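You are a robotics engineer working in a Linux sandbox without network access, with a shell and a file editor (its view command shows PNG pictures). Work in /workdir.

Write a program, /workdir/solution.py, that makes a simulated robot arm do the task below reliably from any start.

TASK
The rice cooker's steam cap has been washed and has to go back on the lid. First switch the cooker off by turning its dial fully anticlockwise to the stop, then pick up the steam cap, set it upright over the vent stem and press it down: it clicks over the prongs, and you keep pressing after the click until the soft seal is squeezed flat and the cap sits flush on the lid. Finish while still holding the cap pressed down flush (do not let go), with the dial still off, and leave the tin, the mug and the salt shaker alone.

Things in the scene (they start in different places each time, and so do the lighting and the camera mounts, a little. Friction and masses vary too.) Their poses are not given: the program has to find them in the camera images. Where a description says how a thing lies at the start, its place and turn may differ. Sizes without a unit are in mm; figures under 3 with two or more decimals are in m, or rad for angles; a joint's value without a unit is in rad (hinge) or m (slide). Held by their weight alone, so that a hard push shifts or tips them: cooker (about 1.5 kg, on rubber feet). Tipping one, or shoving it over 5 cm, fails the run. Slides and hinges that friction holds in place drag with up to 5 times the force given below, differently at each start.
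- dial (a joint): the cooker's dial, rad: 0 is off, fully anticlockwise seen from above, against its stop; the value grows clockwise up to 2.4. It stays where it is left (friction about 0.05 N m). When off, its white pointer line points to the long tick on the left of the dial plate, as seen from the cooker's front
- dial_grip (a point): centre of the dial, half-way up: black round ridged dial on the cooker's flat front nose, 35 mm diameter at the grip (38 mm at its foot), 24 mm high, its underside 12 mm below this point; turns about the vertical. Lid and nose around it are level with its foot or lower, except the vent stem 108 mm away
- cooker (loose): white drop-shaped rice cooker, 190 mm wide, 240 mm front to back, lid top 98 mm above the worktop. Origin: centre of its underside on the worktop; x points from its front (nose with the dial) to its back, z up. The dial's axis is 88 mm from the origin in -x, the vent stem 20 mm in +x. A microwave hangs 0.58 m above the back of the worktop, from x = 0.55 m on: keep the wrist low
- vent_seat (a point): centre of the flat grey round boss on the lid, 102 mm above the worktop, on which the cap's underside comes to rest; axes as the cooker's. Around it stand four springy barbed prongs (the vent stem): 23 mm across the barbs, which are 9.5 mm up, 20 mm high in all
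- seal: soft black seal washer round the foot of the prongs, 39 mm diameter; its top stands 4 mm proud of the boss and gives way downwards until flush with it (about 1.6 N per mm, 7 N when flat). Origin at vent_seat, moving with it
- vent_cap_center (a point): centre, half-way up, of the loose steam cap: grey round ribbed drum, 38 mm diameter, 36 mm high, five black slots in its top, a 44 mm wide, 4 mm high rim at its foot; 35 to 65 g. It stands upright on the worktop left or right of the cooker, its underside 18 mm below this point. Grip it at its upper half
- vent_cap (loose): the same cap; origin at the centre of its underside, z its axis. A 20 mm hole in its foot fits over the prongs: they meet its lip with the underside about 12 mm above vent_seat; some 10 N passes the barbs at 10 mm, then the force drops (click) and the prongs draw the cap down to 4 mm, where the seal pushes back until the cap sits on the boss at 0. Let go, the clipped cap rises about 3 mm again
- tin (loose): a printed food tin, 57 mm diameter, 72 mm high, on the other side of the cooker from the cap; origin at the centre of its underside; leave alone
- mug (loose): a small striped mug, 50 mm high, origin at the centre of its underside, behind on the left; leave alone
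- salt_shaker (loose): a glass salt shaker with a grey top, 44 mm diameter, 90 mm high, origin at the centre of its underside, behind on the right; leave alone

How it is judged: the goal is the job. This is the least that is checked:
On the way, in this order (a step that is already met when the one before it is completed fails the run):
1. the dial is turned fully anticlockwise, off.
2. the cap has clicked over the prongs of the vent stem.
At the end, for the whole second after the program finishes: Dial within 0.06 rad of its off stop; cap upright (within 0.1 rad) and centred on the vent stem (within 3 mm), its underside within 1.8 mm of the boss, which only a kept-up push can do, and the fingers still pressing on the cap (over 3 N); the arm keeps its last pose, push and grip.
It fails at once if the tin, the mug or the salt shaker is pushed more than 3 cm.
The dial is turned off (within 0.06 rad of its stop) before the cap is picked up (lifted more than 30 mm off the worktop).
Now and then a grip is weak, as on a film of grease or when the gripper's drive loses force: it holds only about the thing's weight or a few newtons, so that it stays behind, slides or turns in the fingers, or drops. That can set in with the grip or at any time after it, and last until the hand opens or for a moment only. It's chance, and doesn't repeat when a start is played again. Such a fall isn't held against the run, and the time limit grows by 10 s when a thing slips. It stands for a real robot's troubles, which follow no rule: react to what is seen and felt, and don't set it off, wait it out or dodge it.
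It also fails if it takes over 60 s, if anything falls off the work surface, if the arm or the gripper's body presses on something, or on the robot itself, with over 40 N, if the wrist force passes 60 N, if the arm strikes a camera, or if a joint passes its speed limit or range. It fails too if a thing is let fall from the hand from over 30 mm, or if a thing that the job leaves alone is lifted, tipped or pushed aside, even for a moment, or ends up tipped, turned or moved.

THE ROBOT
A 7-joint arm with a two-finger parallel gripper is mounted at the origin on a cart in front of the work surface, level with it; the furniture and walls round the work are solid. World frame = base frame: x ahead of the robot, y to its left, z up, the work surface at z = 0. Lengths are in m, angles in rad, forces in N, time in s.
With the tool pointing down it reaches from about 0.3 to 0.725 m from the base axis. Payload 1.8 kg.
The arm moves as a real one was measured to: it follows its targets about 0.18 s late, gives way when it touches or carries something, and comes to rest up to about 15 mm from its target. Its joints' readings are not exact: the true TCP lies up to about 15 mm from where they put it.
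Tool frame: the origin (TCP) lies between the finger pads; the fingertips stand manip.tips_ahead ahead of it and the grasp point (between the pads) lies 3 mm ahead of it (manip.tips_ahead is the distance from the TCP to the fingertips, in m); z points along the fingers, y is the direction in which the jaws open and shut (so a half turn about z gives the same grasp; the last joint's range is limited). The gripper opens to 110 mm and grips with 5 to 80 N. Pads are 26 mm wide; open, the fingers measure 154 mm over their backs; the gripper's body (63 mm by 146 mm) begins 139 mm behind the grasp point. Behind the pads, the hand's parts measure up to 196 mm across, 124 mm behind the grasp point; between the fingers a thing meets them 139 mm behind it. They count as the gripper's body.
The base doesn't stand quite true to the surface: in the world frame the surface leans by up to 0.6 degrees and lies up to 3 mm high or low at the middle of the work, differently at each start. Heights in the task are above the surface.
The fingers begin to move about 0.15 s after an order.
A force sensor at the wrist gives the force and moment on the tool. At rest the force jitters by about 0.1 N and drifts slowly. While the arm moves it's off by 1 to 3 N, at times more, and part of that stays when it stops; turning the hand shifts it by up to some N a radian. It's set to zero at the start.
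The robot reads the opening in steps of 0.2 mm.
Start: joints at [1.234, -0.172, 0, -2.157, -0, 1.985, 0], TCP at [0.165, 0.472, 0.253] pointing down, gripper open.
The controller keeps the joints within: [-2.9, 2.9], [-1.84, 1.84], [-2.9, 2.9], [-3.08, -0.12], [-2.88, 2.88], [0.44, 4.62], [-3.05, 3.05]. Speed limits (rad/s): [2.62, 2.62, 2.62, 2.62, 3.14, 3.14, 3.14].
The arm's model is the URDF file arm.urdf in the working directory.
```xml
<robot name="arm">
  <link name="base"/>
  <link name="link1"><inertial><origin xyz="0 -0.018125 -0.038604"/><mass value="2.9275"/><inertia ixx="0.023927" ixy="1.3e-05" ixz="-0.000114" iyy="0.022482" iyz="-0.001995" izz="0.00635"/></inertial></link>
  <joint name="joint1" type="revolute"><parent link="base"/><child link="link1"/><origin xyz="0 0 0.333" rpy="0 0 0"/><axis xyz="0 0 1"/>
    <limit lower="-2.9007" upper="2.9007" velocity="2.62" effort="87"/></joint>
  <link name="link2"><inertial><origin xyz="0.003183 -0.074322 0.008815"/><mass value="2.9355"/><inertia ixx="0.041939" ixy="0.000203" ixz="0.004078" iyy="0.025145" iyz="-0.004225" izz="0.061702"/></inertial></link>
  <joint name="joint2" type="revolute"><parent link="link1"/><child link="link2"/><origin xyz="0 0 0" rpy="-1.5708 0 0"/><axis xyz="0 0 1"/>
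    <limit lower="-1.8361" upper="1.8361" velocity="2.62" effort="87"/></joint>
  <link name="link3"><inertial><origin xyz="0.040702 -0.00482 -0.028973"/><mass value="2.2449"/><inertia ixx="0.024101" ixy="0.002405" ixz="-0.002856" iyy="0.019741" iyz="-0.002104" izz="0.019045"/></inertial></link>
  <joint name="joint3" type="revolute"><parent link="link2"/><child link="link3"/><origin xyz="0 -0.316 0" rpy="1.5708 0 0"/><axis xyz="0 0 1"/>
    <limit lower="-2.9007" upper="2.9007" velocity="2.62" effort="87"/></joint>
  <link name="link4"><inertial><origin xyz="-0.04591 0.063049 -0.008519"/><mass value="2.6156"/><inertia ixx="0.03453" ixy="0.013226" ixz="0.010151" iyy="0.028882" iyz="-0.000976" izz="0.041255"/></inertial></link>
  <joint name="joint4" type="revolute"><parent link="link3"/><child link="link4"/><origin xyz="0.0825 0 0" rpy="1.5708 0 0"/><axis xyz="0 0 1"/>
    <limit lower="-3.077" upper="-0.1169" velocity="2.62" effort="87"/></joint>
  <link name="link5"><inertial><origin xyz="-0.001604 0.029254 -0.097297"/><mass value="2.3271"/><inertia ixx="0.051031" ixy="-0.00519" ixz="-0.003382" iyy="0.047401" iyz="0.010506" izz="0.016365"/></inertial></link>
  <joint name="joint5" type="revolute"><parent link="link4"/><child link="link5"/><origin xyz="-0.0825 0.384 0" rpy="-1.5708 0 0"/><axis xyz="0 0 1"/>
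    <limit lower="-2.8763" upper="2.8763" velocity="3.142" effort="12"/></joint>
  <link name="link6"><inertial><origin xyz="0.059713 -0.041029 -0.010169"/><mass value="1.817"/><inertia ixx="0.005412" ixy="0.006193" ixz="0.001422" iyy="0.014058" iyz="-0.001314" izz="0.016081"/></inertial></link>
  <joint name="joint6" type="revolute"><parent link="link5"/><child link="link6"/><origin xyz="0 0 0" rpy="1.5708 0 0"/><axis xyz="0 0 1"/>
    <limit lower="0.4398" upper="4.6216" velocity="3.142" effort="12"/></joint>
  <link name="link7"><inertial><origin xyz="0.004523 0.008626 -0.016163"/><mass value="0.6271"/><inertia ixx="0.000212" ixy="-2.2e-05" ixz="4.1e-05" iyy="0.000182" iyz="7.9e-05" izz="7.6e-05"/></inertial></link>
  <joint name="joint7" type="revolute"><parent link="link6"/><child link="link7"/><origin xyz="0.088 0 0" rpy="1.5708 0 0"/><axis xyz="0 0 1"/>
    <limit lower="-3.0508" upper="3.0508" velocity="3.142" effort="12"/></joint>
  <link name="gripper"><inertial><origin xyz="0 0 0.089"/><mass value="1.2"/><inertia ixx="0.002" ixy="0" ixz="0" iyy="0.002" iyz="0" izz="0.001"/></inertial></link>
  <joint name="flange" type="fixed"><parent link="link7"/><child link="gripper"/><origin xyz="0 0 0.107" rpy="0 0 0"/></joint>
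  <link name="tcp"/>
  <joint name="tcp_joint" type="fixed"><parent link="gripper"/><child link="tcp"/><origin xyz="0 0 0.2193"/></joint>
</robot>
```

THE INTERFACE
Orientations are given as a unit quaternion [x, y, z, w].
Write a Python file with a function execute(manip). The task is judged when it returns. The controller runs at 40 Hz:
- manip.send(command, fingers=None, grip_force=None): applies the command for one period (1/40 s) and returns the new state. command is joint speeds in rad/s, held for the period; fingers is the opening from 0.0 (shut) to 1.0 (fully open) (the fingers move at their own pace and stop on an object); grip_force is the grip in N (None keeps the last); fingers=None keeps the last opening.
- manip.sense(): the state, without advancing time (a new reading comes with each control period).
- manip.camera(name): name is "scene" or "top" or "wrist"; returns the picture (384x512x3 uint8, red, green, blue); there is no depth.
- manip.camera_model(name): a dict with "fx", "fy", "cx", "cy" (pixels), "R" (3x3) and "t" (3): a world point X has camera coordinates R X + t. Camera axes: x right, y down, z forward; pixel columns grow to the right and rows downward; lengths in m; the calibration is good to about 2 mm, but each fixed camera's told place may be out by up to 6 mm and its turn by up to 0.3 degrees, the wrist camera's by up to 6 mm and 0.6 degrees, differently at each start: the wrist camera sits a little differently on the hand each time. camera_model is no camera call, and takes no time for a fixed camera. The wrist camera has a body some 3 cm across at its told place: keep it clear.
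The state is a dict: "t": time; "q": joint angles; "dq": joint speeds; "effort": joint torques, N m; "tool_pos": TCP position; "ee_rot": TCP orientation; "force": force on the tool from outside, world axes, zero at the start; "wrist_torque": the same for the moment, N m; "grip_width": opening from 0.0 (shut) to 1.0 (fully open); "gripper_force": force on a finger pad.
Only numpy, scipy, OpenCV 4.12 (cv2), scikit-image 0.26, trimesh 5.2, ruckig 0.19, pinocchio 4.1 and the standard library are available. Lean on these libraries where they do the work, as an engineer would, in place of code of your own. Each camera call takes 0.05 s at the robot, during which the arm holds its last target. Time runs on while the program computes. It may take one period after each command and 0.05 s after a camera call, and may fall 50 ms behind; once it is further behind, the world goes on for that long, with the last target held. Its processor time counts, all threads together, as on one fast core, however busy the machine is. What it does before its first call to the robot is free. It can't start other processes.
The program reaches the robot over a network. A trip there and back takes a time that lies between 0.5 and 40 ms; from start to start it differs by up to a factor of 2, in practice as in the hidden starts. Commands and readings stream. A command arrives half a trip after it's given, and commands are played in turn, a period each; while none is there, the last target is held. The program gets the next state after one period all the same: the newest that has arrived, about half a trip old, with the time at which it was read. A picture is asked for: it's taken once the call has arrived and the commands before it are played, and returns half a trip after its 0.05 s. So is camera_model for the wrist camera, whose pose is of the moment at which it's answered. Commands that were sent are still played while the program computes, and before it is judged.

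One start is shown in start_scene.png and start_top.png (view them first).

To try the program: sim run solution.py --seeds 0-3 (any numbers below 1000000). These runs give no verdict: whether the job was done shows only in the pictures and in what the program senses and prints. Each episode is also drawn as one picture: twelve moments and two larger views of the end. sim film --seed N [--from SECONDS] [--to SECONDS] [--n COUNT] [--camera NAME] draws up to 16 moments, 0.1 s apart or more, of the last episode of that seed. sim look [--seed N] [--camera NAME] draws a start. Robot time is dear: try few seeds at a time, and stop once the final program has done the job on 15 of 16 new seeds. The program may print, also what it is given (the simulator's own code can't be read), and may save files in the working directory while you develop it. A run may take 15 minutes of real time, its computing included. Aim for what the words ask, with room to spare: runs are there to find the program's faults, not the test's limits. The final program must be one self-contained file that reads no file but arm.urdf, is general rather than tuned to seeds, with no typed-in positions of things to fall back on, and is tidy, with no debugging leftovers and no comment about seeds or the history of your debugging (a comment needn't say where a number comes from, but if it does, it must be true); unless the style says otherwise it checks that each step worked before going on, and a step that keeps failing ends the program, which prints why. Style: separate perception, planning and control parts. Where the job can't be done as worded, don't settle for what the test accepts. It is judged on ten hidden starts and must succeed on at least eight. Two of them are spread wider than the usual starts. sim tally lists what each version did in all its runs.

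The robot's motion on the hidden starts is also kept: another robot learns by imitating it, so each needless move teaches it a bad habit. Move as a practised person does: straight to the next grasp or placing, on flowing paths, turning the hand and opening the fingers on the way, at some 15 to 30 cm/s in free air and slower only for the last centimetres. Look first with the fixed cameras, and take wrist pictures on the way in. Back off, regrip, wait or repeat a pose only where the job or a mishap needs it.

View /workdir/start_scene.png

View /workdir/start_top.png

```bash
cd /workdir; ls -la; sim --help; sim run --help; sim look --help; sim film --help; nproc; python -V
```

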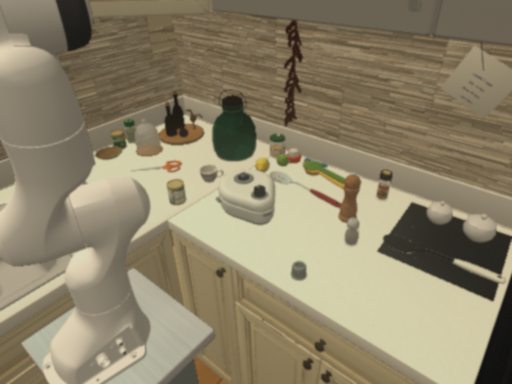

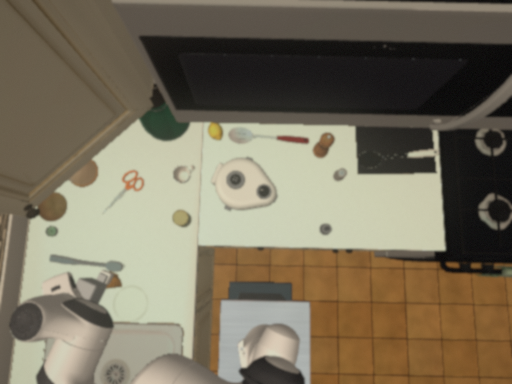

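```text
total 472
drwxr-xr-x  3 agent agent   4096 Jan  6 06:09 .
drwxr-xr-x 23 root  root    4096 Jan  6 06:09 ..
-rw-r--r--  1 agent agent   3548 Jan  1  1970 arm.urdf
drwxr-xr-x  2 agent agent   4096 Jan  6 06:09 pics
-rw-r--r--  1 agent agent 235137 Jan  1  1970 start_scene.png
-rw-r--r--  1 agent agent 228105 Jan  1  1970 start_top.png
usage: sim [-h] {run,look,film,tally} ...

positional arguments:
  {run,look,film,tally}

options:
  -h, --help            show this help message and exit
usage: sim run [-h] [--seeds SEEDS] [--film] program

positional arguments:
  program

options:
  -h, --help     show this help message and exit
  --seeds SEEDS
  --film
usage: sim look [-h] [--seed SEED] [--camera CAMERA]

options:
  -h, --help       show this help message and exit
  --seed SEED
  --camera CAMERA
usage: sim film [-h] [--seed SEED] [--from START] [--to STOP] [--n N]
                [--camera CAMERA]

options:
  -h, --help       show this help message and exit
  --seed SEED
  --from START
  --to STOP
  --n N
  --camera CAMERA
4
Python 3.13.15
```

```bash
cd /workdir; ls pics; for s in 0 1 2; do time sim look --seed $s; done; sim look --seed 0 --camera wrist; ls -la pics; sim tally
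```

```text
picture: /workdir/pics/look_1.png
picture: /workdir/pics/look_2.png
picture: /workdir/pics/look_3.png
picture: /workdir/pics/look_4.png
total 988
drwxr-xr-x 2 agent agent   4096 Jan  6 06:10 .
drwxr-xr-x 3 agent agent   4096 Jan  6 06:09 ..
-rw-r--r-- 1 agent agent 236063 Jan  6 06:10 look_1.png
-rw-r--r-- 1 agent agent 239711 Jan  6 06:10 look_2.png
-rw-r--r-- 1 agent agent 250203 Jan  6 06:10 look_3.png
-rw-r--r-- 1 agent agent 267875 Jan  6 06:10 look_4.png
no runs yet

real	0m14.650s
user	0m0.061s
sys	0m0.028s

real	0m8.993s
user	0m0.052s
sys	0m0.032s

real	0m9.893s
user	0m0.058s
sys	0m0.028s
```

View /workdir/pics/look_2.png

View /workdir/pics/look_4.png

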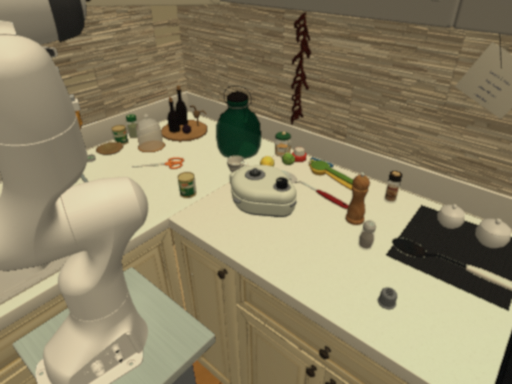

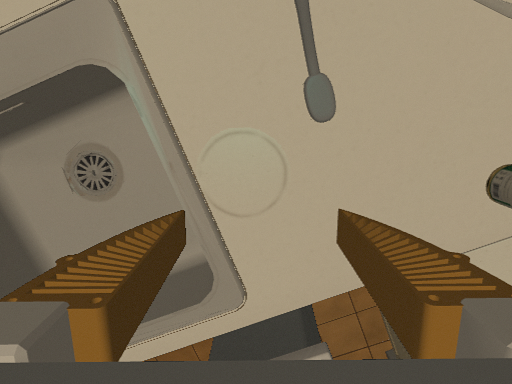

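```bash
cd /workdir; mkdir -p data; cat > probe.py <<'E'
import numpy as np, pickle, time, os
def execute(manip):
    d={}
    s=manip.sense()
    for c in ("top","scene","wrist"):
        d[c]=manip.camera(c); d[c+"_m"]=manip.camera_model(c)
    d["s"]=s; d["tips"]=manip.tips_ahead
    n=len([f for f in os.listdir("/workdir/data") if f.startswith("start")])
    pickle.dump(d,open(f"/workdir/data/start_{n}_{time.time_ns()%100000}.pkl","wb"))
    np.set_printoptions(precision=4,suppress=True)
    print(n,s,manip.tips_ahead,[a for a in dir(manip) if a[0]!='_'])
    for c in ("top","scene","wrist"):
        m=d[c+"_m"]; R=np.array(m["R"]); print(c,m,-R.T@np.array(m["t"]))
E
time sim run probe.py --seeds 0-1; ls data
```

```text
seed 0: ran (1.54 s)
  peaks (forces smoothed over 0.04 s; joint_speed as a share of its limit): {'wrist_N': 0.1, 'joint_speed': 0.0}
  printed:
    1 {'t': 0.0, 'q': array([ 1.234 , -0.1728, -0.0001, -2.1558,  0.    ,  1.9849,  0.    ]), 'dq': array([-0.0007, -0.0003, -0.0007, -0.    ,  0.0003,  0.0004, -0.0001]), 'effort': array([ -0.1171, -27.0252,  -0.1839,  24.8309,   0.7491,   2.5713,
             0.1493]), 'tool_pos': array([0.1654, 0.4723, 0.2541]), 'ee_rot': array([ 0.8156,  0.5786,  0.0008, -0.0006]), 'force': array([0., 0., 0.]), 'wrist_torque': array([-0.0029, -0.0019, -0.0044]), 'gripper_force': 0.0, 'grip_width': 0.9995022624434389} 0.022 ['PlanningError', 'camera', 'camera_model', 'send', 'sense', 'tips_ahead']
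    top {'fx': 374.71104160266657, 'fy': 374.71104160266657, 'cx': 252.77152539901863, 'cy': 194.95275067927196, 'R': array([[ 0.0026, -1.    , -0.0032],
           [-0.9839, -0.002 , -0.179 ],
           [ 0.179 ,  0.0036, -0.9839]]), 't': array([0.0536, 0.5515, 1.3108])} [0.3079 0.05   1.3885]
    scene {'fx': 368.8694259450085, 'fy': 368.8694259450085, 'cx': 259.14072598765546, 'cy': 189.0466336418979, 'R': array([[ 0.6385, -0.7689, -0.0324],
           [-0.4435, -0.3333, -0.832 ],
           [ 0.629 ,  0.5456, -0.5538]]), 't': array([-0.3084,  0.3152,  0.8244])} [-0.1819 -0.5819  0.7088]
    wrist {'fx': 316.59059254517456, 'fy': 316.59059254517456, 'cx': 259.753664254778, 'cy': 190.41253935411459, 'R': array([[ 0.9437, -0.3309,  0.0003],
           [-0.3232, -0.9217,  0.2143],
           [-0.0707, -0.2023, -0.9768]]), 't': array([-0.0008,  0.4597,  0.5663])} [0.1894 0.538  0.4546]
seed 1: ran (1.52 s)
  peaks (forces smoothed over 0.04 s; joint_speed as a share of its limit): {'wrist_N': 0.09, 'joint_speed': 0.0}
  printed:
    0 {'t': 0.0, 'q': array([ 1.234 , -0.1728, -0.    , -2.1558,  0.    ,  1.9849, -0.    ]), 'dq': array([-0.0004, -0.0004,  0.0003, -0.    ,  0.0002,  0.0005,  0.0005]), 'effort': array([ -0.2701, -26.703 ,  -0.3402,  24.9755,   0.809 ,   2.6267,
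             0.1484]), 'tool_pos': array([0.1654, 0.4723, 0.2541]), 'ee_rot': array([ 0.8156,  0.5786,  0.0008, -0.0005]), 'force': array([0., 0., 0.]), 'wrist_torque': array([ 0.0043, -0.0098,  0.0029]), 'gripper_force': 0.0, 'grip_width': 0.9995022624434389} 0.022 ['PlanningError', 'camera', 'camera_model', 'send', 'sense', 'tips_ahead']
    top {'fx': 374.71104160266657, 'fy': 374.71104160266657, 'cx': 252.77152539901863, 'cy': 194.95275067927196, 'R': array([[-0.0191, -0.9998,  0.0045],
           [-0.989 ,  0.0182, -0.1468],
           [ 0.1467, -0.0072, -0.9891]]), 't': array([0.0477, 0.5175, 1.3214])} [0.3188 0.0478 1.3829]
    scene {'fx': 368.8694259450085, 'fy': 368.8694259450085, 'cx': 259.14072598765546, 'cy': 189.0466336418979, 'R': array([[ 0.6458, -0.7634, -0.0085],
           [-0.4305, -0.3549, -0.8298],
           [ 0.6305,  0.5396, -0.5579]]), 't': array([-0.3175,  0.3286,  0.8032])} [-0.1599 -0.5592  0.7181]
    wrist {'fx': 316.59059254517456, 'fy': 316.59059254517456, 'cx': 259.753664254778, 'cy': 190.41253935411459, 'R': array([[ 0.9437, -0.3308,  0.0003],
           [-0.3232, -0.9217,  0.2143],
           [-0.0707, -0.2023, -0.9768]]), 't': array([-0.0008,  0.4597,  0.5663])} [0.1894 0.538  0.4546]
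2 run
start_0_40254.pkl
start_1_21688.pkl

real	0m11.509s
user	0m0.074s
sys	0m0.016s
```

```bash
cd /workdir; rm data/*; cat > probe.py <<'E'
import numpy as np, pickle, time, os
def execute(manip):
    d={}
    s=manip.sense()
    for c in ("top","scene"):
        d[c]=manip.camera(c); d[c+"_m"]=manip.camera_model(c)
    k="%05d"%(abs(d["top_m"]["t"][0])*1e6%1e5)
    pickle.dump(d,open(f"/workdir/data/start_{k}.pkl","wb"))
    print("KEY",k)
E
time sim run probe.py --seeds 0-23 | grep -E "^seed|KEY" | paste - - > keys.txt; cat keys.txt
python - <<'E'
import pickle,cv2,numpy as np,os
T=[];S=[]
for l in open('keys.txt'):
    w=l.split(); s=int(w[1][:-1]); os.rename(f'data/start_{w[-1]}.pkl',f'data/s{s}.pkl')
    d=pickle.load(open(f'data/s{s}.pkl','rb'))
    t=cv2.resize(d['top'][110:270,130:400],None,fx=1.8,fy=1.8,interpolation=cv2.INTER_CUBIC); cv2.putText(t,str(s),(5,20),0,.7,(255,0,0),2);T.append(t)
    t=cv2.resize(d['scene'][130:340,140:440],None,fx=1.6,fy=1.6,interpolation=cv2.INTER_CUBIC); cv2.putText(t,str(s),(5,20),0,.7,(255,0,0),2);S.append(t)
for n,L in (('T',T),('S',S)):
    cv2.imwrite(f'm{n}.png',np.vstack([np.hstack(L[i:i+4]) for i in range(0,24,4)])[...,::-1])
E
```

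View /workdir/mT.png

View /workdir/mS.png

```text
seed 0: ran (1.45 s)	    KEY 53644
seed 1: ran (1.43 s)	    KEY 47660
seed 2: ran (1.42 s)	    KEY 59106
seed 3: ran (1.43 s)	    KEY 49502
seed 4: ran (1.43 s)	    KEY 53004
seed 5: ran (1.43 s)	    KEY 50563
seed 6: ran (1.42 s)	    KEY 21735
seed 7: ran (1.43 s)	    KEY 24658
seed 8: ran (1.43 s)	    KEY 44466
seed 9: ran (1.44 s)	    KEY 53246
seed 10: ran (1.43 s)	    KEY 36951
seed 11: ran (1.43 s)	    KEY 35749
seed 12: ran (1.44 s)	    KEY 23595
seed 13: ran (1.43 s)	    KEY 62418
seed 14: ran (1.43 s)	    KEY 45537
seed 15: ran (1.43 s)	    KEY 53912
seed 16: ran (1.43 s)	    KEY 45254
seed 17: ran (1.43 s)	    KEY 57452
seed 18: ran (1.43 s)	    KEY 62014
seed 19: ran (1.44 s)	    KEY 53393
seed 20: ran (1.43 s)	    KEY 30197
seed 21: ran (1.42 s)	    KEY 21388
seed 22: ran (1.43 s)	    KEY 34697
seed 23: ran (1.42 s)	    KEY 05454

real	1m18.926s
user	0m0.071s
sys	0m0.039s
```

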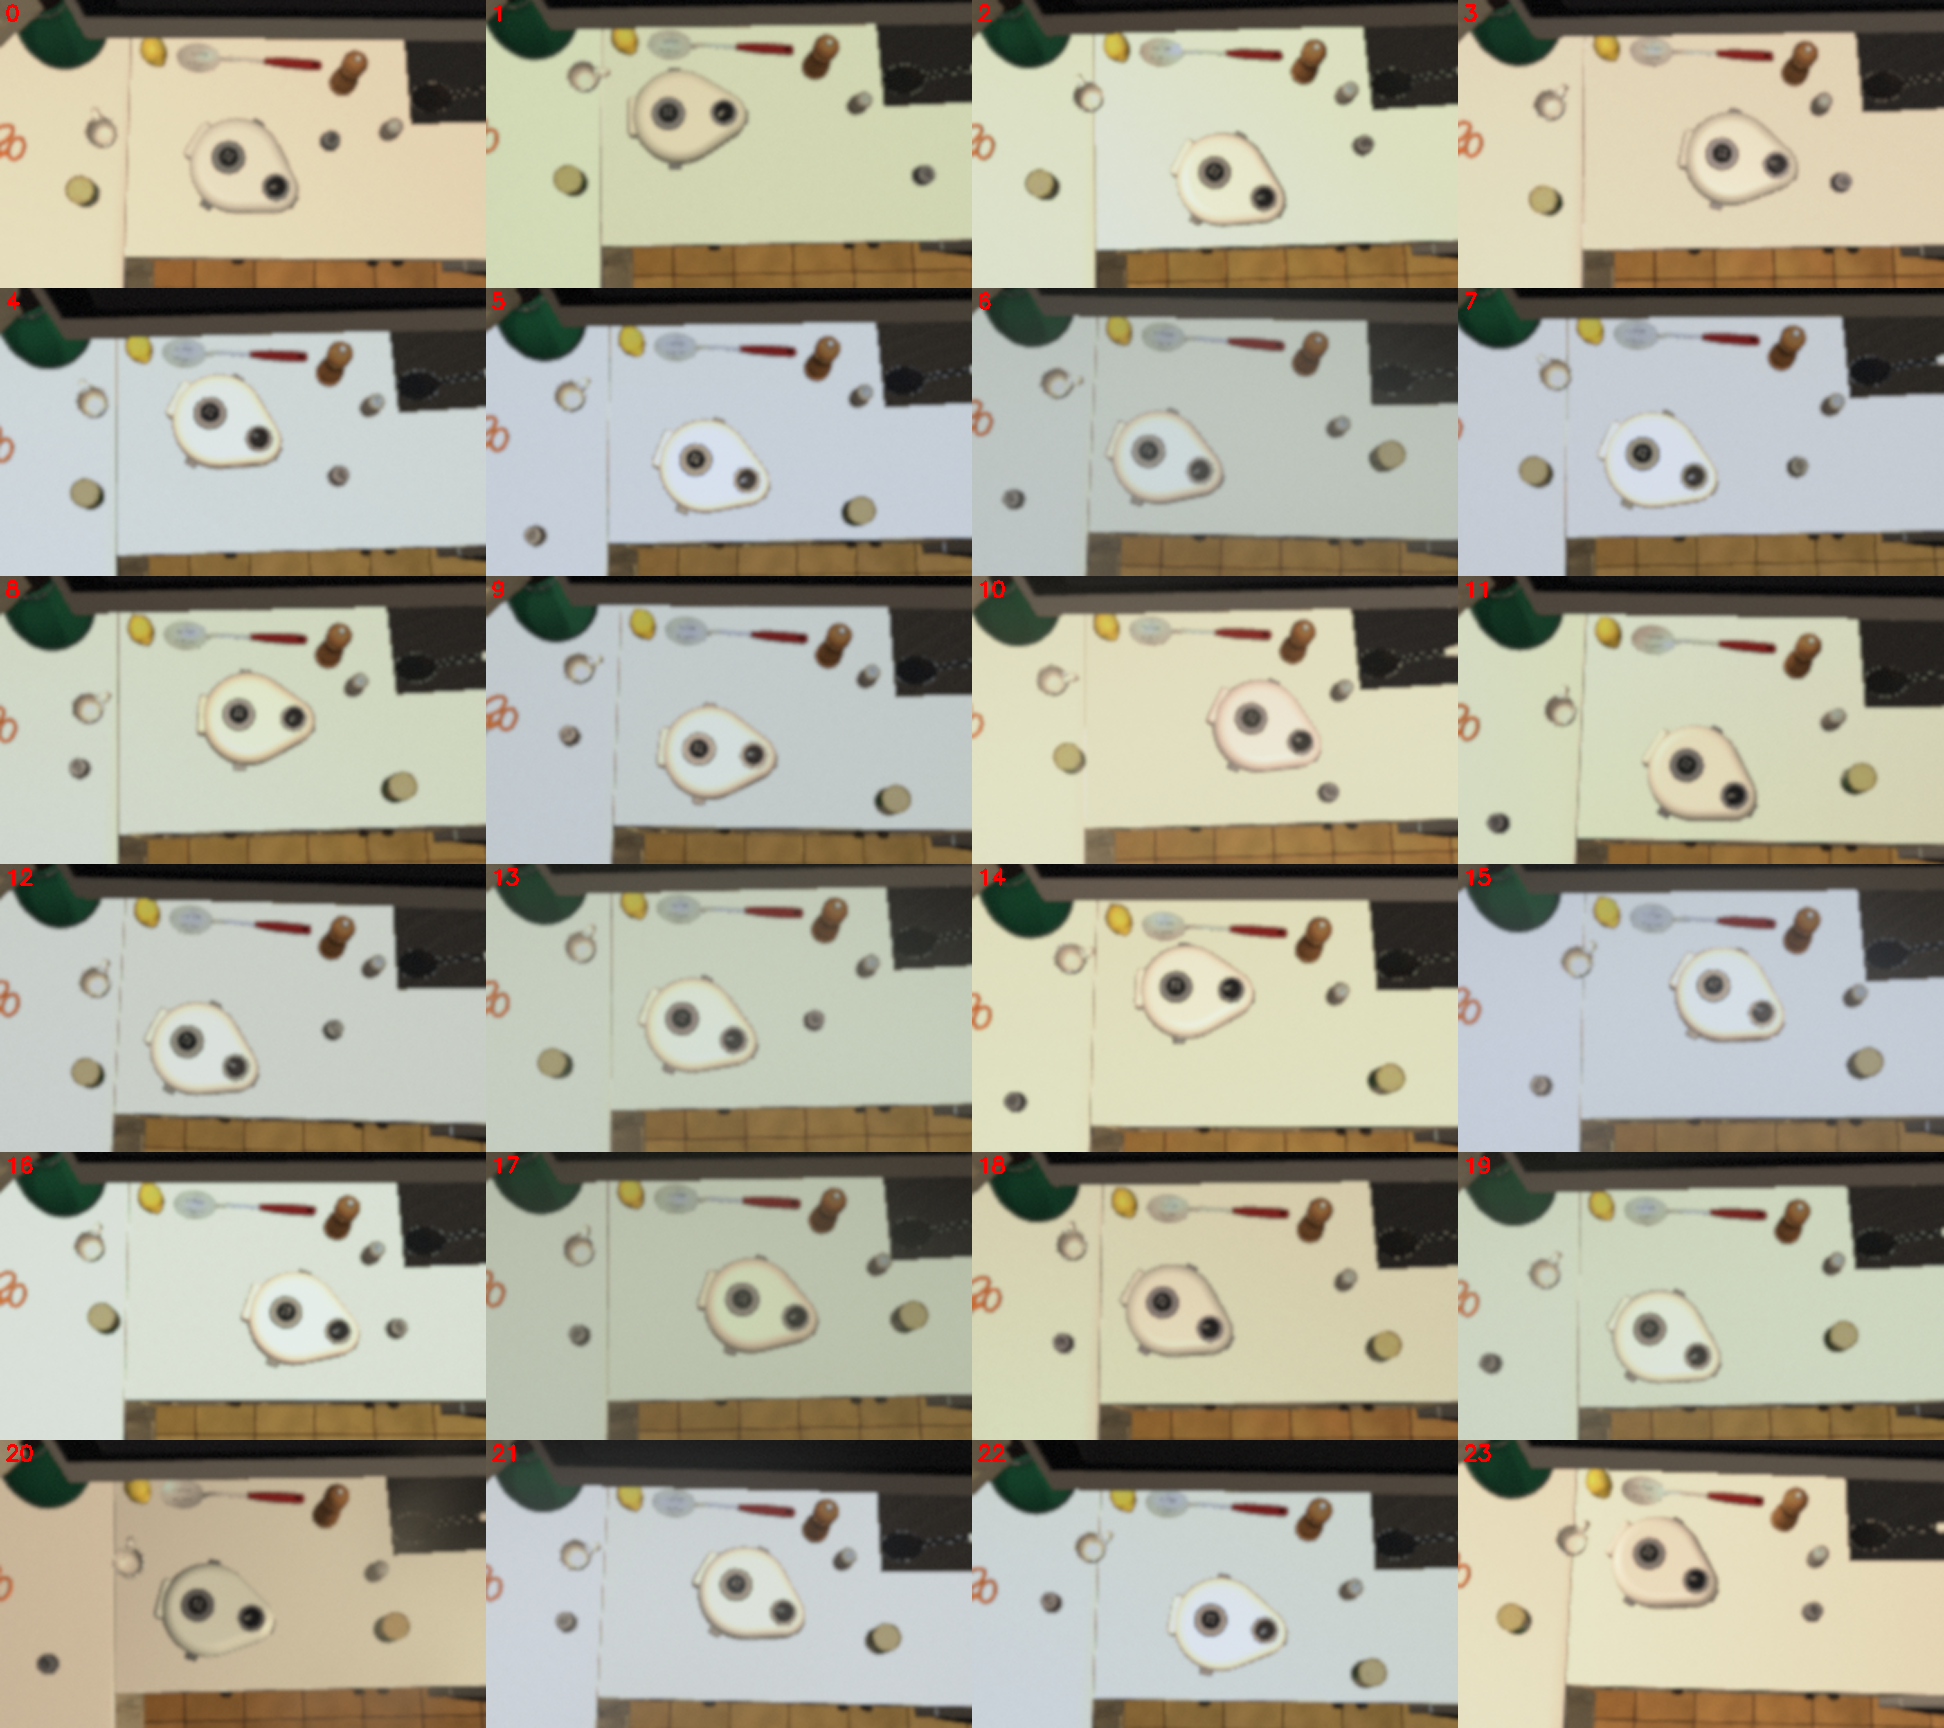

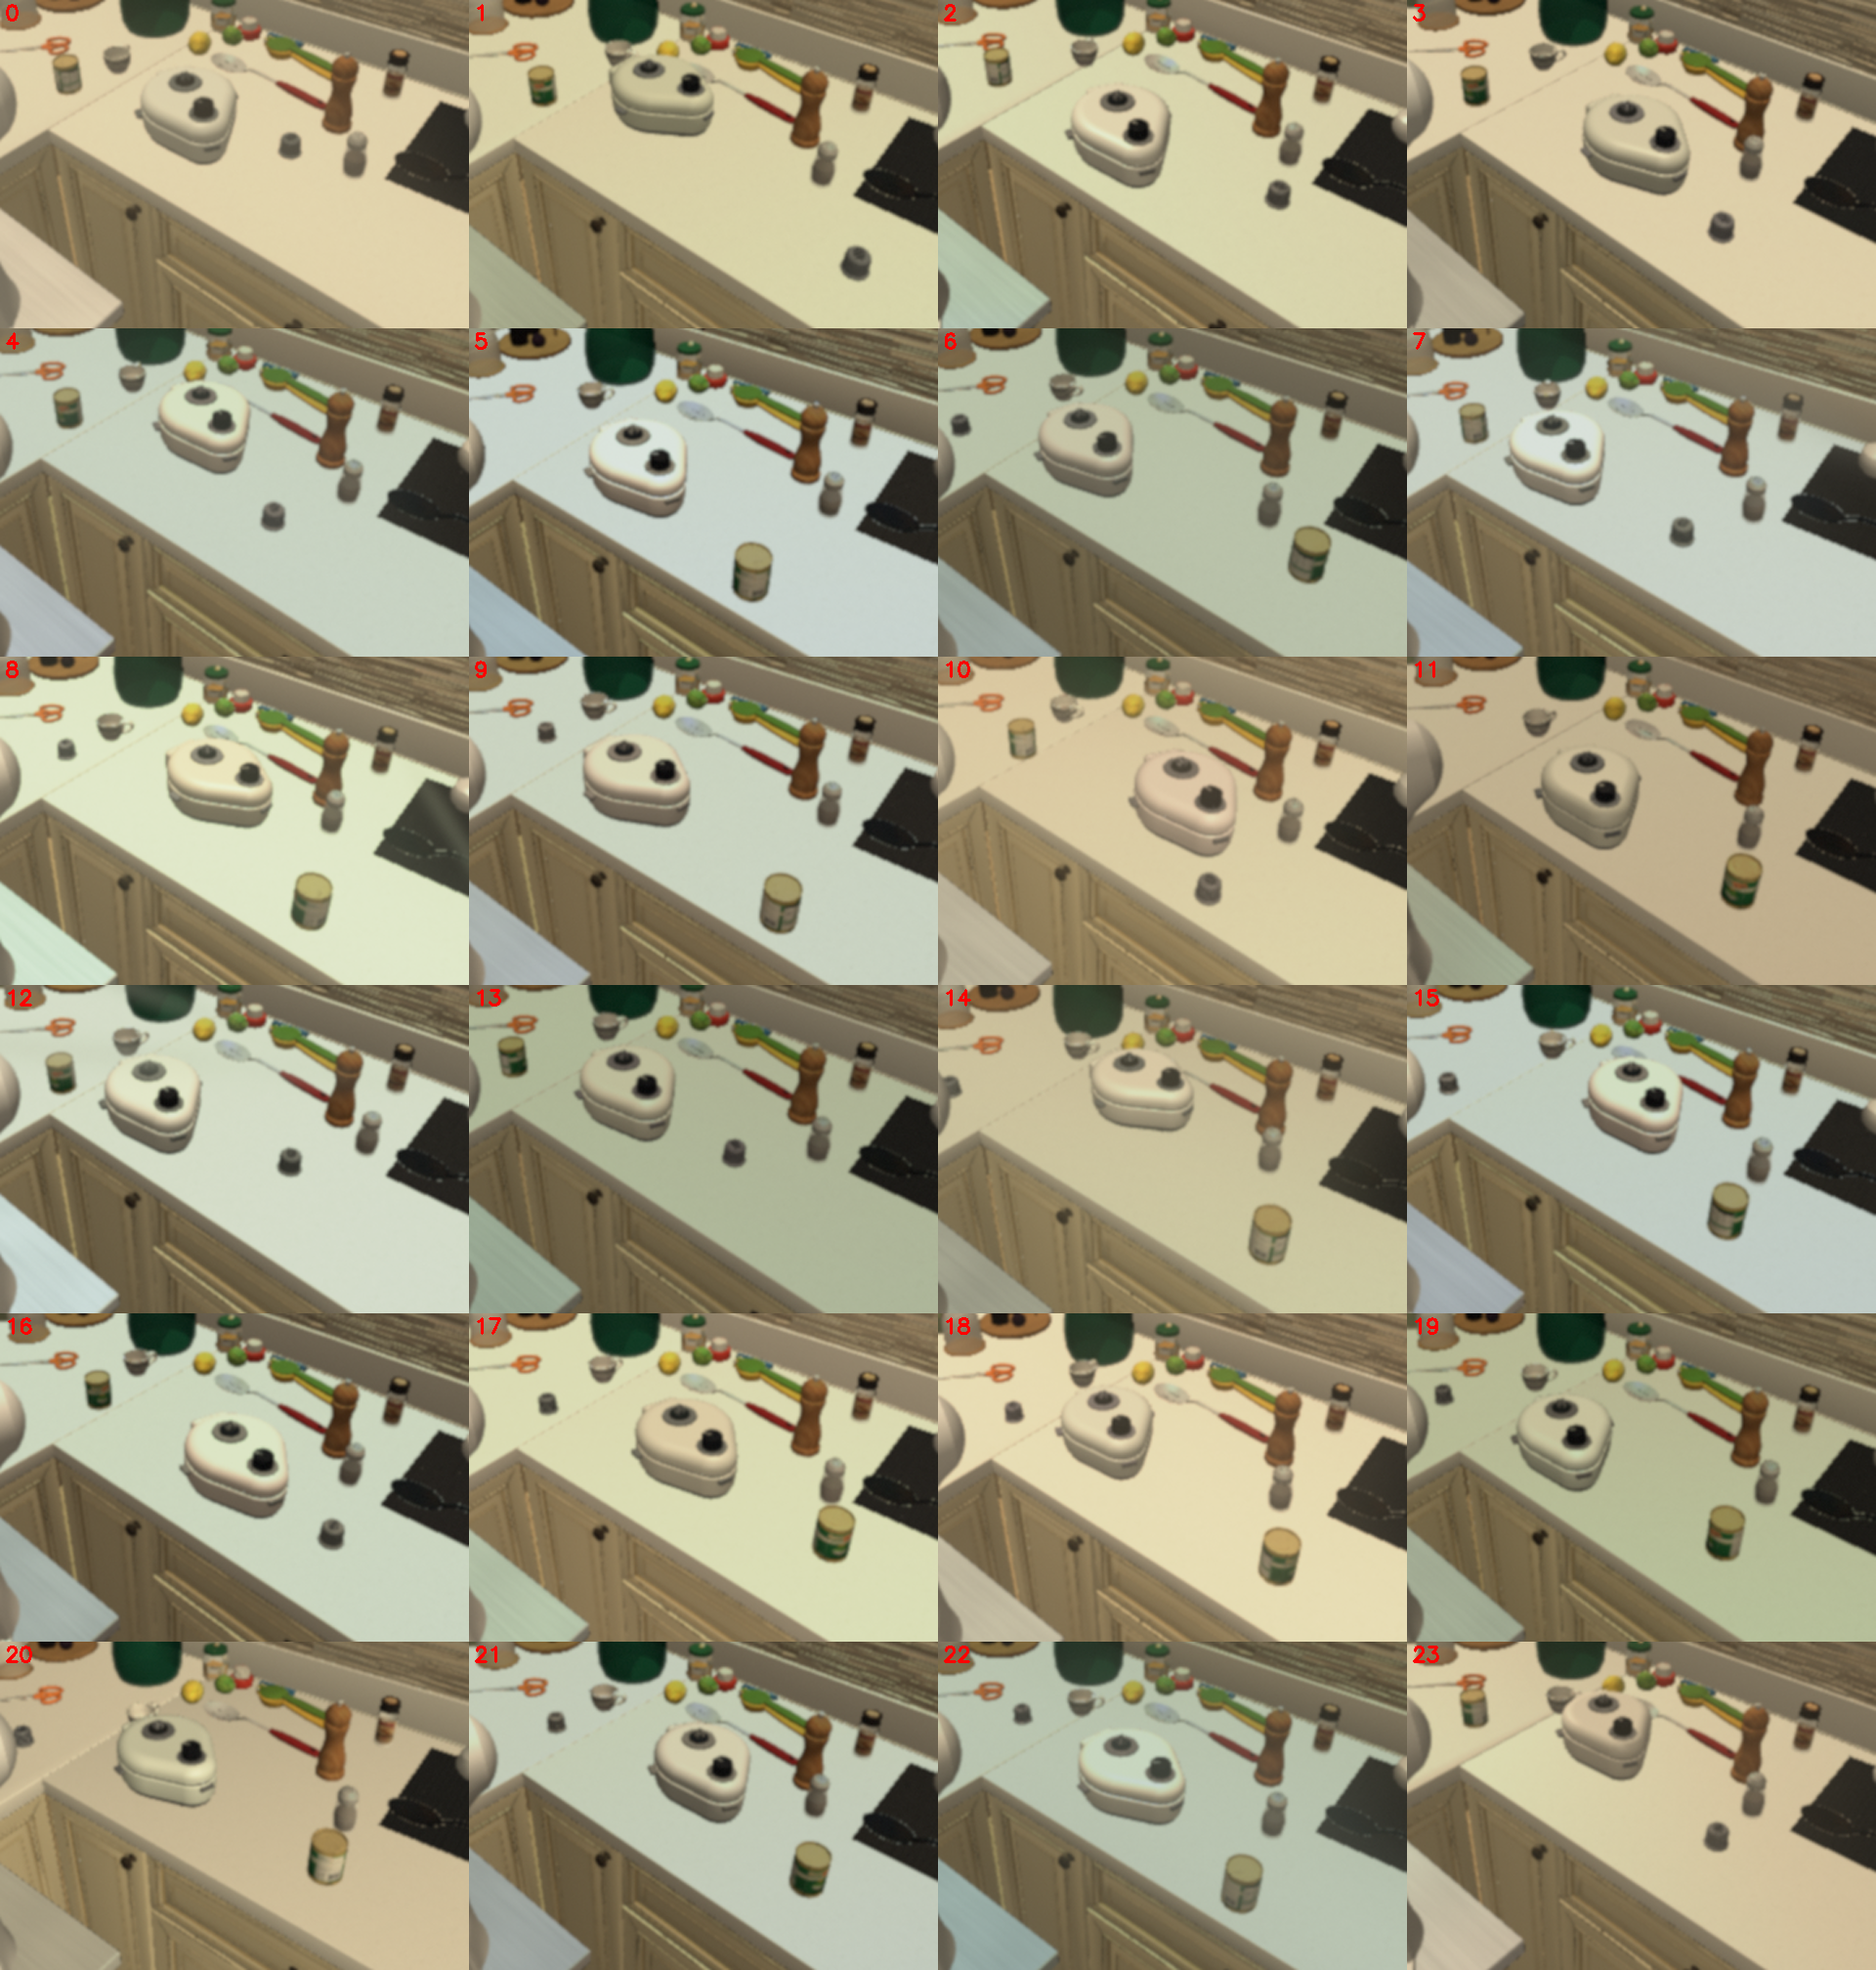

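```bash
cd /workdir; cat > t1.py <<'E'
import pickle,cv2,numpy as np,time
from skimage import measure
np.set_printoptions(precision=3,suppress=True,linewidth=200)
def hit(m,uv,z):
    R=np.array(m['R']);c=-R.T@np.array(m['t']);d=R.T@np.array([(uv[0]-m['cx'])/m['fx'],(uv[1]-m['cy'])/m['fy'],1]);return c+d*(z-c[2])/d[2]
for s in range(24):
    d=pickle.load(open(f'data/s{s}.pkl','rb'));im=d['top'].astype(np.float32);m=d['top_m']
    g=cv2.GaussianBlur(im.mean(2),(0,0),.7)
    bg=cv2.morphologyEx(g,cv2.MORPH_CLOSE,cv2.getStructuringElement(cv2.MORPH_ELLIPSE,(27,27)))
    r=g/bg
    lab=measure.label(r<0.72)
    print('seed',s)
    for p in measure.regionprops(lab,r):
        if not 40<p.area<450: continue
        P=hit(m,p.centroid[::-1],0.02)
        if not(0.25<P[0]<0.8 and abs(P[1])<0.5):continue
        if p.axis_minor_length/p.axis_major_length<0.6: continue
        col=im[lab==p.label].mean(0); ring=cv2.dilate((lab==p.label).astype(np.uint8),np.ones((9,9)))-cv2.dilate((lab==p.label).astype(np.uint8),np.ones((5,5)))
        b=np.median(im[ring>0],0); 
        if s<9 or s in(17,20): print('  ',P,'A',p.area,'ax %.1f %.1f'%(p.axis_major_length,p.axis_minor_length),'sol %.2f mean %.2f min %.2f'%(p.solidity,p.intensity_mean,p.intensity_min),col/b)
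E
python t1.py
```

```text
seed 0
   [0.766 0.193 0.02 ] A 93.0 ax 14.7 11.3 sol 0.68 mean 0.65 min 0.54 [0.786 0.686 0.367]
   [ 0.604 -0.292  0.02 ] A 83.0 ax 12.2 9.7 sol 0.83 mean 0.58 min 0.45 [0.576 0.562 0.573]
   [ 0.584 -0.169  0.02 ] A 98.0 ax 11.7 10.7 sol 0.95 mean 0.51 min 0.38 [0.485 0.485 0.512]
   [0.549 0.041 0.02 ] A 257.0 ax 18.5 17.7 sol 0.97 mean 0.46 min 0.22 [0.449 0.445 0.464]
   [ 0.487 -0.056  0.02 ] A 175.0 ax 15.0 14.8 sol 0.95 mean 0.40 min 0.17 [0.421 0.427 0.453]
   [0.323 0.229 0.02 ] A 102.0 ax 16.0 9.9 sol 0.82 mean 0.66 min 0.49 [0.668 0.664 0.613]
seed 1
   [ 0.616 -0.272  0.02 ] A 98.0 ax 11.9 10.8 sol 0.91 mean 0.54 min 0.36 [0.548 0.514 0.517]
   [0.606 0.117 0.02 ] A 248.0 ax 17.8 17.7 sol 0.96 mean 0.47 min 0.20 [0.449 0.451 0.491]
   [0.606 0.003 0.02 ] A 163.0 ax 14.4 14.4 sol 0.94 mean 0.41 min 0.17 [0.416 0.405 0.435]
   [ 0.468 -0.399  0.02 ] A 114.0 ax 12.8 11.3 sol 0.95 mean 0.51 min 0.31 [0.502 0.478 0.508]
   [0.469 0.315 0.02 ] A 221.0 ax 19.4 14.6 sol 0.95 mean 0.64 min 0.34 [0.71  0.654 0.52 ]
   [0.319 0.237 0.02 ] A 74.0 ax 13.8 9.5 sol 0.75 mean 0.64 min 0.49 [0.569 0.505 0.459]
seed 2
   [0.769 0.192 0.02 ] A 94.0 ax 14.3 9.8 sol 0.82 mean 0.63 min 0.48 [0.8   0.665 0.351]
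   [ 0.655 -0.283  0.02 ] A 92.0 ax 14.3 9.1 sol 0.88 mean 0.60 min 0.43 [0.614 0.576 0.575]
   [ 0.546 -0.31   0.02 ] A 100.0 ax 11.8 10.8 sol 0.93 mean 0.53 min 0.40 [0.53  0.494 0.503]
   [0.499 0.001 0.02 ] A 248.0 ax 17.9 17.7 sol 0.96 mean 0.47 min 0.21 [0.487 0.455 0.457]
   [0.481 0.352 0.02 ] A 151.0 ax 19.7 15.7 sol 0.68 mean 0.60 min 0.32 [0.653 0.606 0.501]
   [ 0.443 -0.099  0.02 ] A 161.0 ax 14.4 14.2 sol 0.98 mean 0.41 min 0.17 [0.409 0.405 0.418]
seed 3
   [ 0.774 -0.355  0.02 ] A 46.0 ax 11.5 7.5 sol 0.68 mean 0.63 min 0.53 [0.549 0.554 0.579]
   [0.757 0.192 0.02 ] A 87.0 ax 15.4 9.6 sol 0.74 mean 0.65 min 0.56 [0.798 0.695 0.375]
   [ 0.665 -0.38   0.02 ] A 301.0 ax 26.5 18.0 sol 0.79 mean 0.53 min 0.24 [0.734 0.717 0.726]
   [ 0.632 -0.251  0.02 ] A 82.0 ax 11.0 10.2 sol 0.88 mean 0.56 min 0.40 [0.555 0.545 0.555]
   [ 0.534 -0.044  0.02 ] A 221.0 ax 17.0 16.6 sol 0.96 mean 0.50 min 0.24 [0.502 0.481 0.513]
   [ 0.51  -0.157  0.02 ] A 144.0 ax 14.0 13.1 sol 0.99 mean 0.45 min 0.27 [0.451 0.444 0.483]
   [ 0.47  -0.286  0.02 ] A 95.0 ax 11.3 10.7 sol 0.96 mean 0.57 min 0.43 [0.556 0.541 0.583]
seed 4
   [0.753 0.198 0.02 ] A 80.0 ax 14.7 9.0 sol 0.75 mean 0.67 min 0.61 [0.891 0.764 0.34 ]
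   [ 0.624 -0.274  0.02 ] A 93.0 ax 12.0 10.9 sol 0.82 mean 0.57 min 0.38 [0.593 0.552 0.516]
   [0.622 0.058 0.02 ] A 238.0 ax 17.8 17.0 sol 0.96 mean 0.48 min 0.19 [0.509 0.463 0.439]
   [ 0.566 -0.041  0.02 ] A 149.0 ax 14.2 13.4 sol 0.97 mean 0.41 min 0.20 [0.414 0.384 0.379]
   [ 0.483 -0.199  0.02 ] A 100.0 ax 11.5 11.1 sol 0.94 mean 0.57 min 0.45 [0.605 0.551 0.522]
   [0.461 0.308 0.02 ] A 226.0 ax 19.0 15.2 sol 0.97 mean 0.63 min 0.32 [0.718 0.656 0.51 ]
seed 5
   [0.764 0.198 0.02 ] A 112.0 ax 15.3 11.3 sol 0.79 mean 0.68 min 0.61 [0.909 0.795 0.346]
   [ 0.66  -0.374  0.02 ] A 326.0 ax 26.3 17.8 sol 0.86 mean 0.49 min 0.26 [0.642 0.651 0.704]
   [ 0.637 -0.283  0.02 ] A 95.0 ax 12.3 10.0 sol 0.92 mean 0.55 min 0.33 [0.572 0.537 0.495]
   [0.51  0.066 0.02 ] A 209.0 ax 16.7 16.0 sol 0.96 mean 0.51 min 0.23 [0.564 0.509 0.438]
   [ 0.466 -0.039  0.02 ] A 132.0 ax 13.3 12.7 sol 0.95 mean 0.47 min 0.28 [0.49  0.448 0.41 ]
   [ 0.395 -0.265  0.02 ] A 226.0 ax 19.4 14.9 sol 0.95 mean 0.62 min 0.31 [0.705 0.644 0.493]
   [0.36  0.394 0.02 ] A 99.0 ax 11.8 10.7 sol 0.95 mean 0.59 min 0.42 [0.637 0.582 0.516]
seed 6
   [0.757 0.195 0.02 ] A 70.0 ax 14.1 9.0 sol 0.68 mean 0.67 min 0.62 [0.865 0.727 0.398]
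   [ 0.565 -0.26   0.02 ] A 68.0 ax 10.6 8.8 sol 0.85 mean 0.60 min 0.48 [0.609 0.578 0.562]
   [0.509 0.129 0.02 ] A 217.0 ax 16.7 16.5 sol 0.97 mean 0.54 min 0.35 [0.566 0.535 0.512]
   [ 0.501 -0.353  0.02 ] A 113.0 ax 16.3 10.4 sol 0.79 mean 0.59 min 0.44 [0.628 0.588 0.518]
   [0.471 0.021 0.02 ] A 132.0 ax 13.1 12.9 sol 0.96 mean 0.52 min 0.39 [0.51  0.494 0.514]
   [0.402 0.401 0.02 ] A 97.0 ax 11.5 10.8 sol 0.96 mean 0.58 min 0.46 [0.598 0.571 0.555]
seed 7
   [0.758 0.197 0.02 ] A 89.0 ax 14.4 9.2 sol 0.81 mean 0.68 min 0.62 [0.901 0.78  0.333]
   [ 0.664 -0.378  0.02 ] A 356.0 ax 28.0 18.6 sol 0.86 mean 0.49 min 0.24 [0.686 0.707 0.754]
   [ 0.599 -0.294  0.02 ] A 86.0 ax 11.2 10.1 sol 0.89 mean 0.55 min 0.36 [0.573 0.537 0.492]
   [0.505 0.093 0.02 ] A 246.0 ax 17.8 17.6 sol 0.96 mean 0.49 min 0.21 [0.524 0.492 0.431]
   [0.47  0.306 0.02 ] A 229.0 ax 19.2 15.3 sol 0.96 mean 0.63 min 0.38 [0.727 0.664 0.506]
   [ 0.474 -0.22   0.02 ] A 97.0 ax 11.5 10.7 sol 0.97 mean 0.56 min 0.43 [0.585 0.554 0.496]
   [ 0.458 -0.01   0.02 ] A 153.0 ax 14.1 13.8 sol 0.95 mean 0.45 min 0.27 [0.466 0.437 0.404]
seed 8
   [ 0.789 -0.358  0.02 ] A 70.0 ax 11.2 8.7 sol 0.86 mean 0.67 min 0.59 [0.571 0.586 0.605]
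   [0.763 0.193 0.02 ] A 110.0 ax 15.7 13.6 sol 0.68 mean 0.67 min 0.58 [0.868 0.725 0.365]
   [ 0.665 -0.379  0.02 ] A 323.0 ax 26.9 18.6 sol 0.77 mean 0.50 min 0.24 [0.69  0.696 0.717]
   [ 0.634 -0.251  0.02 ] A 88.0 ax 11.1 10.6 sol 0.93 mean 0.55 min 0.39 [0.571 0.526 0.521]
   [ 0.582 -0.007  0.02 ] A 214.0 ax 16.8 16.2 sol 0.97 mean 0.50 min 0.21 [0.521 0.483 0.496]
   [ 0.571 -0.121  0.02 ] A 140.0 ax 13.5 13.2 sol 0.93 mean 0.42 min 0.22 [0.413 0.403 0.432]
   [0.476 0.323 0.02 ] A 98.0 ax 11.2 11.1 sol 0.96 mean 0.59 min 0.44 [0.615 0.572 0.56 ]
   [ 0.419 -0.329  0.02 ] A 237.0 ax 20.5 15.6 sol 0.92 mean 0.62 min 0.30 [0.688 0.627 0.519]
seed 9
seed 10
seed 11
seed 12
seed 13
seed 14
seed 15
seed 16
seed 17
   [0.753 0.198 0.02 ] A 78.0 ax 15.6 9.9 sol 0.64 mean 0.67 min 0.61 [0.848 0.697 0.399]
   [ 0.536 -0.024  0.02 ] A 242.0 ax 17.6 17.5 sol 0.97 mean 0.53 min 0.33 [0.541 0.509 0.533]
   [ 0.497 -0.131  0.02 ] A 154.0 ax 14.3 13.7 sol 0.96 mean 0.49 min 0.34 [0.48  0.494 0.516]
   [ 0.486 -0.345  0.02 ] A 133.0 ax 17.1 12.2 sol 0.74 mean 0.58 min 0.40 [0.613 0.575 0.507]
   [0.468 0.306 0.02 ] A 99.0 ax 11.3 11.2 sol 0.96 mean 0.59 min 0.47 [0.605 0.574 0.566]
seed 18
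seed 19
seed 20
   [ 0.581 -0.301  0.02 ] A 76.0 ax 11.6 8.7 sol 0.89 mean 0.61 min 0.52 [0.606 0.593 0.598]
   [0.516 0.071 0.02 ] A 261.0 ax 18.4 18.1 sol 0.97 mean 0.43 min 0.20 [0.418 0.414 0.44 ]
   [ 0.488 -0.04   0.02 ] A 170.0 ax 15.0 14.4 sol 0.96 mean 0.38 min 0.14 [0.362 0.357 0.38 ]
   [ 0.458 -0.314  0.02 ] A 103.0 ax 15.6 10.1 sol 0.79 mean 0.60 min 0.47 [0.633 0.604 0.539]
   [0.401 0.376 0.02 ] A 109.0 ax 12.2 11.3 sol 0.98 mean 0.51 min 0.34 [0.483 0.493 0.523]
seed 21
seed 22
seed 23
```

```bash
cd /workdir; cat > t2.py <<'E'
import pickle,cv2,numpy as np,time
np.set_printoptions(precision=3,suppress=True,linewidth=200)
class Cam:
    def __init__(s,m):
        s.f=np.array([m['fx'],m['fy']]);s.c=np.array([m['cx'],m['cy']]);s.R=np.array(m['R']);s.t=np.array(m['t']);s.pos=-s.R.T@s.t
    def project(s,X):
        P=np.asarray(X)@s.R.T+s.t;return P[...,:2]/P[...,2:]*s.f+s.c
    def hit(s,uv,z):
        d=np.append((np.asarray(uv)-s.c)/s.f,1)@s.R;return s.pos+d*(z-s.pos[2])/d[2]
def circle(c,r,n=24):
    a=np.linspace(0,2*np.pi,n,endpoint=False);return np.asarray(c)+r*np.c_[np.cos(a),np.sin(a),0*a]
def sil(g,cam,xy,prof,search):
    uv=cam.project(np.vstack([circle([*xy,z],r) for r,z in prof]))
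    lo=np.floor(uv.min(0)).astype(int)-4;hi=np.ceil(uv.max(0)).astype(int)+5
    T=np.zeros((hi-lo)[::-1],np.uint8);cv2.fillConvexPoly(T,cv2.convexHull(((uv-lo)*16).astype(np.int32)),255,cv2.LINE_AA,4)
    T=cv2.GaussianBlur(cv2.erode(T,np.ones((1,1))).astype(np.float32),(0,0),1.)
    a=lo-search;b=hi+search
    if a.min()<0 or b[0]>512 or b[1]>384: return 0
    return cv2.matchTemplate(-g[a[1]:b[1],a[0]:b[0]],T,cv2.TM_CCOEFF_NORMED).max()
def blobs(im):
    g=cv2.GaussianBlur(im.astype(np.float32).mean(2),(0,0),.7)
    r=g/cv2.morphologyEx(g,cv2.MORPH_CLOSE,np.ones((25,25),np.uint8))
    n,lab,st,ce=cv2.connectedComponentsWithStats((r<.72).astype(np.uint8))
    return [(ce[i],st[i,4]) for i in range(1,n) if 40<st[i,4]<400]
if __name__=='__main__':
  for s in range(24):
    d=pickle.load(open(f'data/s{s}.pkl','rb'));top=Cam(d['top_m']);sc=Cam(d['scene_m'])
    gt=d['top'].astype(np.float32).mean(2);gs=d['scene'].astype(np.float32).mean(2)
    out=[]
    for c,A in blobs(d['top']):
        P=top.hit(c,.018)
        if not(.25<np.hypot(*P[:2])<.8):continue
        cap=[(.021,0),(.018,.036)]
        out.append((sil(gt,top,P[:2],cap,2),sil(gs,sc,P[:2],cap,5),A,*P[:2]))
    out.sort(key=lambda o:-o[0]-o[1]);print(s,*np.array(out[:3]))
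E
python t2.py
```

```text
0 [ 0.957  0.945 98.     0.584 -0.169] [ 0.923  0.876 83.     0.604 -0.292] [  0.865   0.768 257.      0.549   0.041]
1 [  0.955   0.943 114.      0.469  -0.4  ] [ 0.94   0.861 98.     0.617 -0.273] [  0.733   0.84  222.      0.469   0.315]
2 [  0.96    0.943 100.      0.547  -0.311] [ 0.941  0.742 93.     0.656 -0.283] [  0.883   0.759 248.      0.499   0.001]
3 [ 0.951  0.938 95.     0.47  -0.287] [ 0.939  0.757 82.     0.633 -0.251] [ 0.739  0.855 88.     0.433  0.303]
4 [  0.967   0.946 100.      0.483  -0.199] [ 0.935  0.839 93.     0.624 -0.274] [  0.969   0.61  149.      0.566  -0.041]
5 [ 0.928  0.842 95.     0.637 -0.283] [  0.97    0.599 134.      0.466  -0.039] [ 0.961  0.493 99.     0.36   0.394]
6 [ 0.962  0.9   97.     0.402  0.402] [ 0.937  0.858 67.     0.565 -0.261] [  0.943   0.624 134.      0.471   0.021]
7 [ 0.963  0.938 97.     0.474 -0.221] [ 0.854  0.883 86.     0.599 -0.294] [  0.965   0.635 154.      0.458  -0.01 ]
8 [ 0.959  0.918 98.     0.476  0.323] [ 0.932  0.722 88.     0.635 -0.251] [  0.729   0.82  126.      0.768   0.194]
9 [ 0.948  0.928 92.     0.531  0.347] [ 0.93   0.76  81.     0.66  -0.276] [  0.951   0.616 127.      0.496  -0.037]
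10 [ 0.968  0.958 92.     0.4   -0.251] [ 0.914  0.888 79.     0.612 -0.288] [  0.964   0.573 142.      0.508  -0.202]
11 [ 0.925  0.853 94.     0.578 -0.268] [  0.827   0.856 135.      0.756   0.194] [  0.743   0.768 210.      0.458  -0.316]
12 [ 0.959  0.939 97.     0.525 -0.195] [ 0.935  0.81  87.     0.66  -0.279] [  0.74    0.859 213.      0.42    0.308]
13 [ 0.965  0.95  89.     0.523 -0.164] [ 0.936  0.855 74.     0.63  -0.275] [  0.959   0.614 141.      0.488   0.001]
14 [ 0.934  0.886 83.     0.607 -0.243] [  0.956   0.769 110.      0.384   0.405] [  0.968   0.538 159.      0.619  -0.028]
15 [ 0.963  0.937 90.     0.406  0.33 ] [ 0.863  0.882 80.     0.582 -0.303] [ 0.784  0.839 86.     0.764  0.202]
16 [ 0.954  0.929 98.     0.482 -0.32 ] [ 0.937  0.662 97.     0.641 -0.274] [  0.73    0.826 212.      0.504   0.288]
17 [ 0.962  0.939 99.     0.469  0.307] [  0.948   0.596 154.      0.497  -0.132] [  0.757   0.762 135.      0.487  -0.346]
18 [  0.962   0.938 102.      0.468   0.328] [ 0.947  0.891 90.     0.594 -0.259] [  0.737   0.829 126.      0.773   0.204]
19 [  0.97    0.945 105.      0.438   0.436] [ 0.931  0.891 83.     0.63  -0.278] [  0.868   0.896 238.      0.503   0.108]
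20 [  0.963   0.913 109.      0.401   0.376] [ 0.934  0.733 76.     0.581 -0.301] [  0.96    0.454 169.      0.488  -0.04 ]
21 [ 0.966  0.941 87.     0.5    0.327] [ 0.939  0.721 84.     0.645 -0.25 ] [  0.742   0.8   236.      0.481  -0.332]
22 [ 0.961  0.936 98.     0.537  0.338] [ 0.938  0.899 86.     0.569 -0.284] [  0.969   0.577 146.      0.485  -0.107]
23 [ 0.956  0.945 93.     0.504 -0.263] [ 0.933  0.803 62.     0.616 -0.273] [ 0.664  0.828 75.     0.654  0.262]
```

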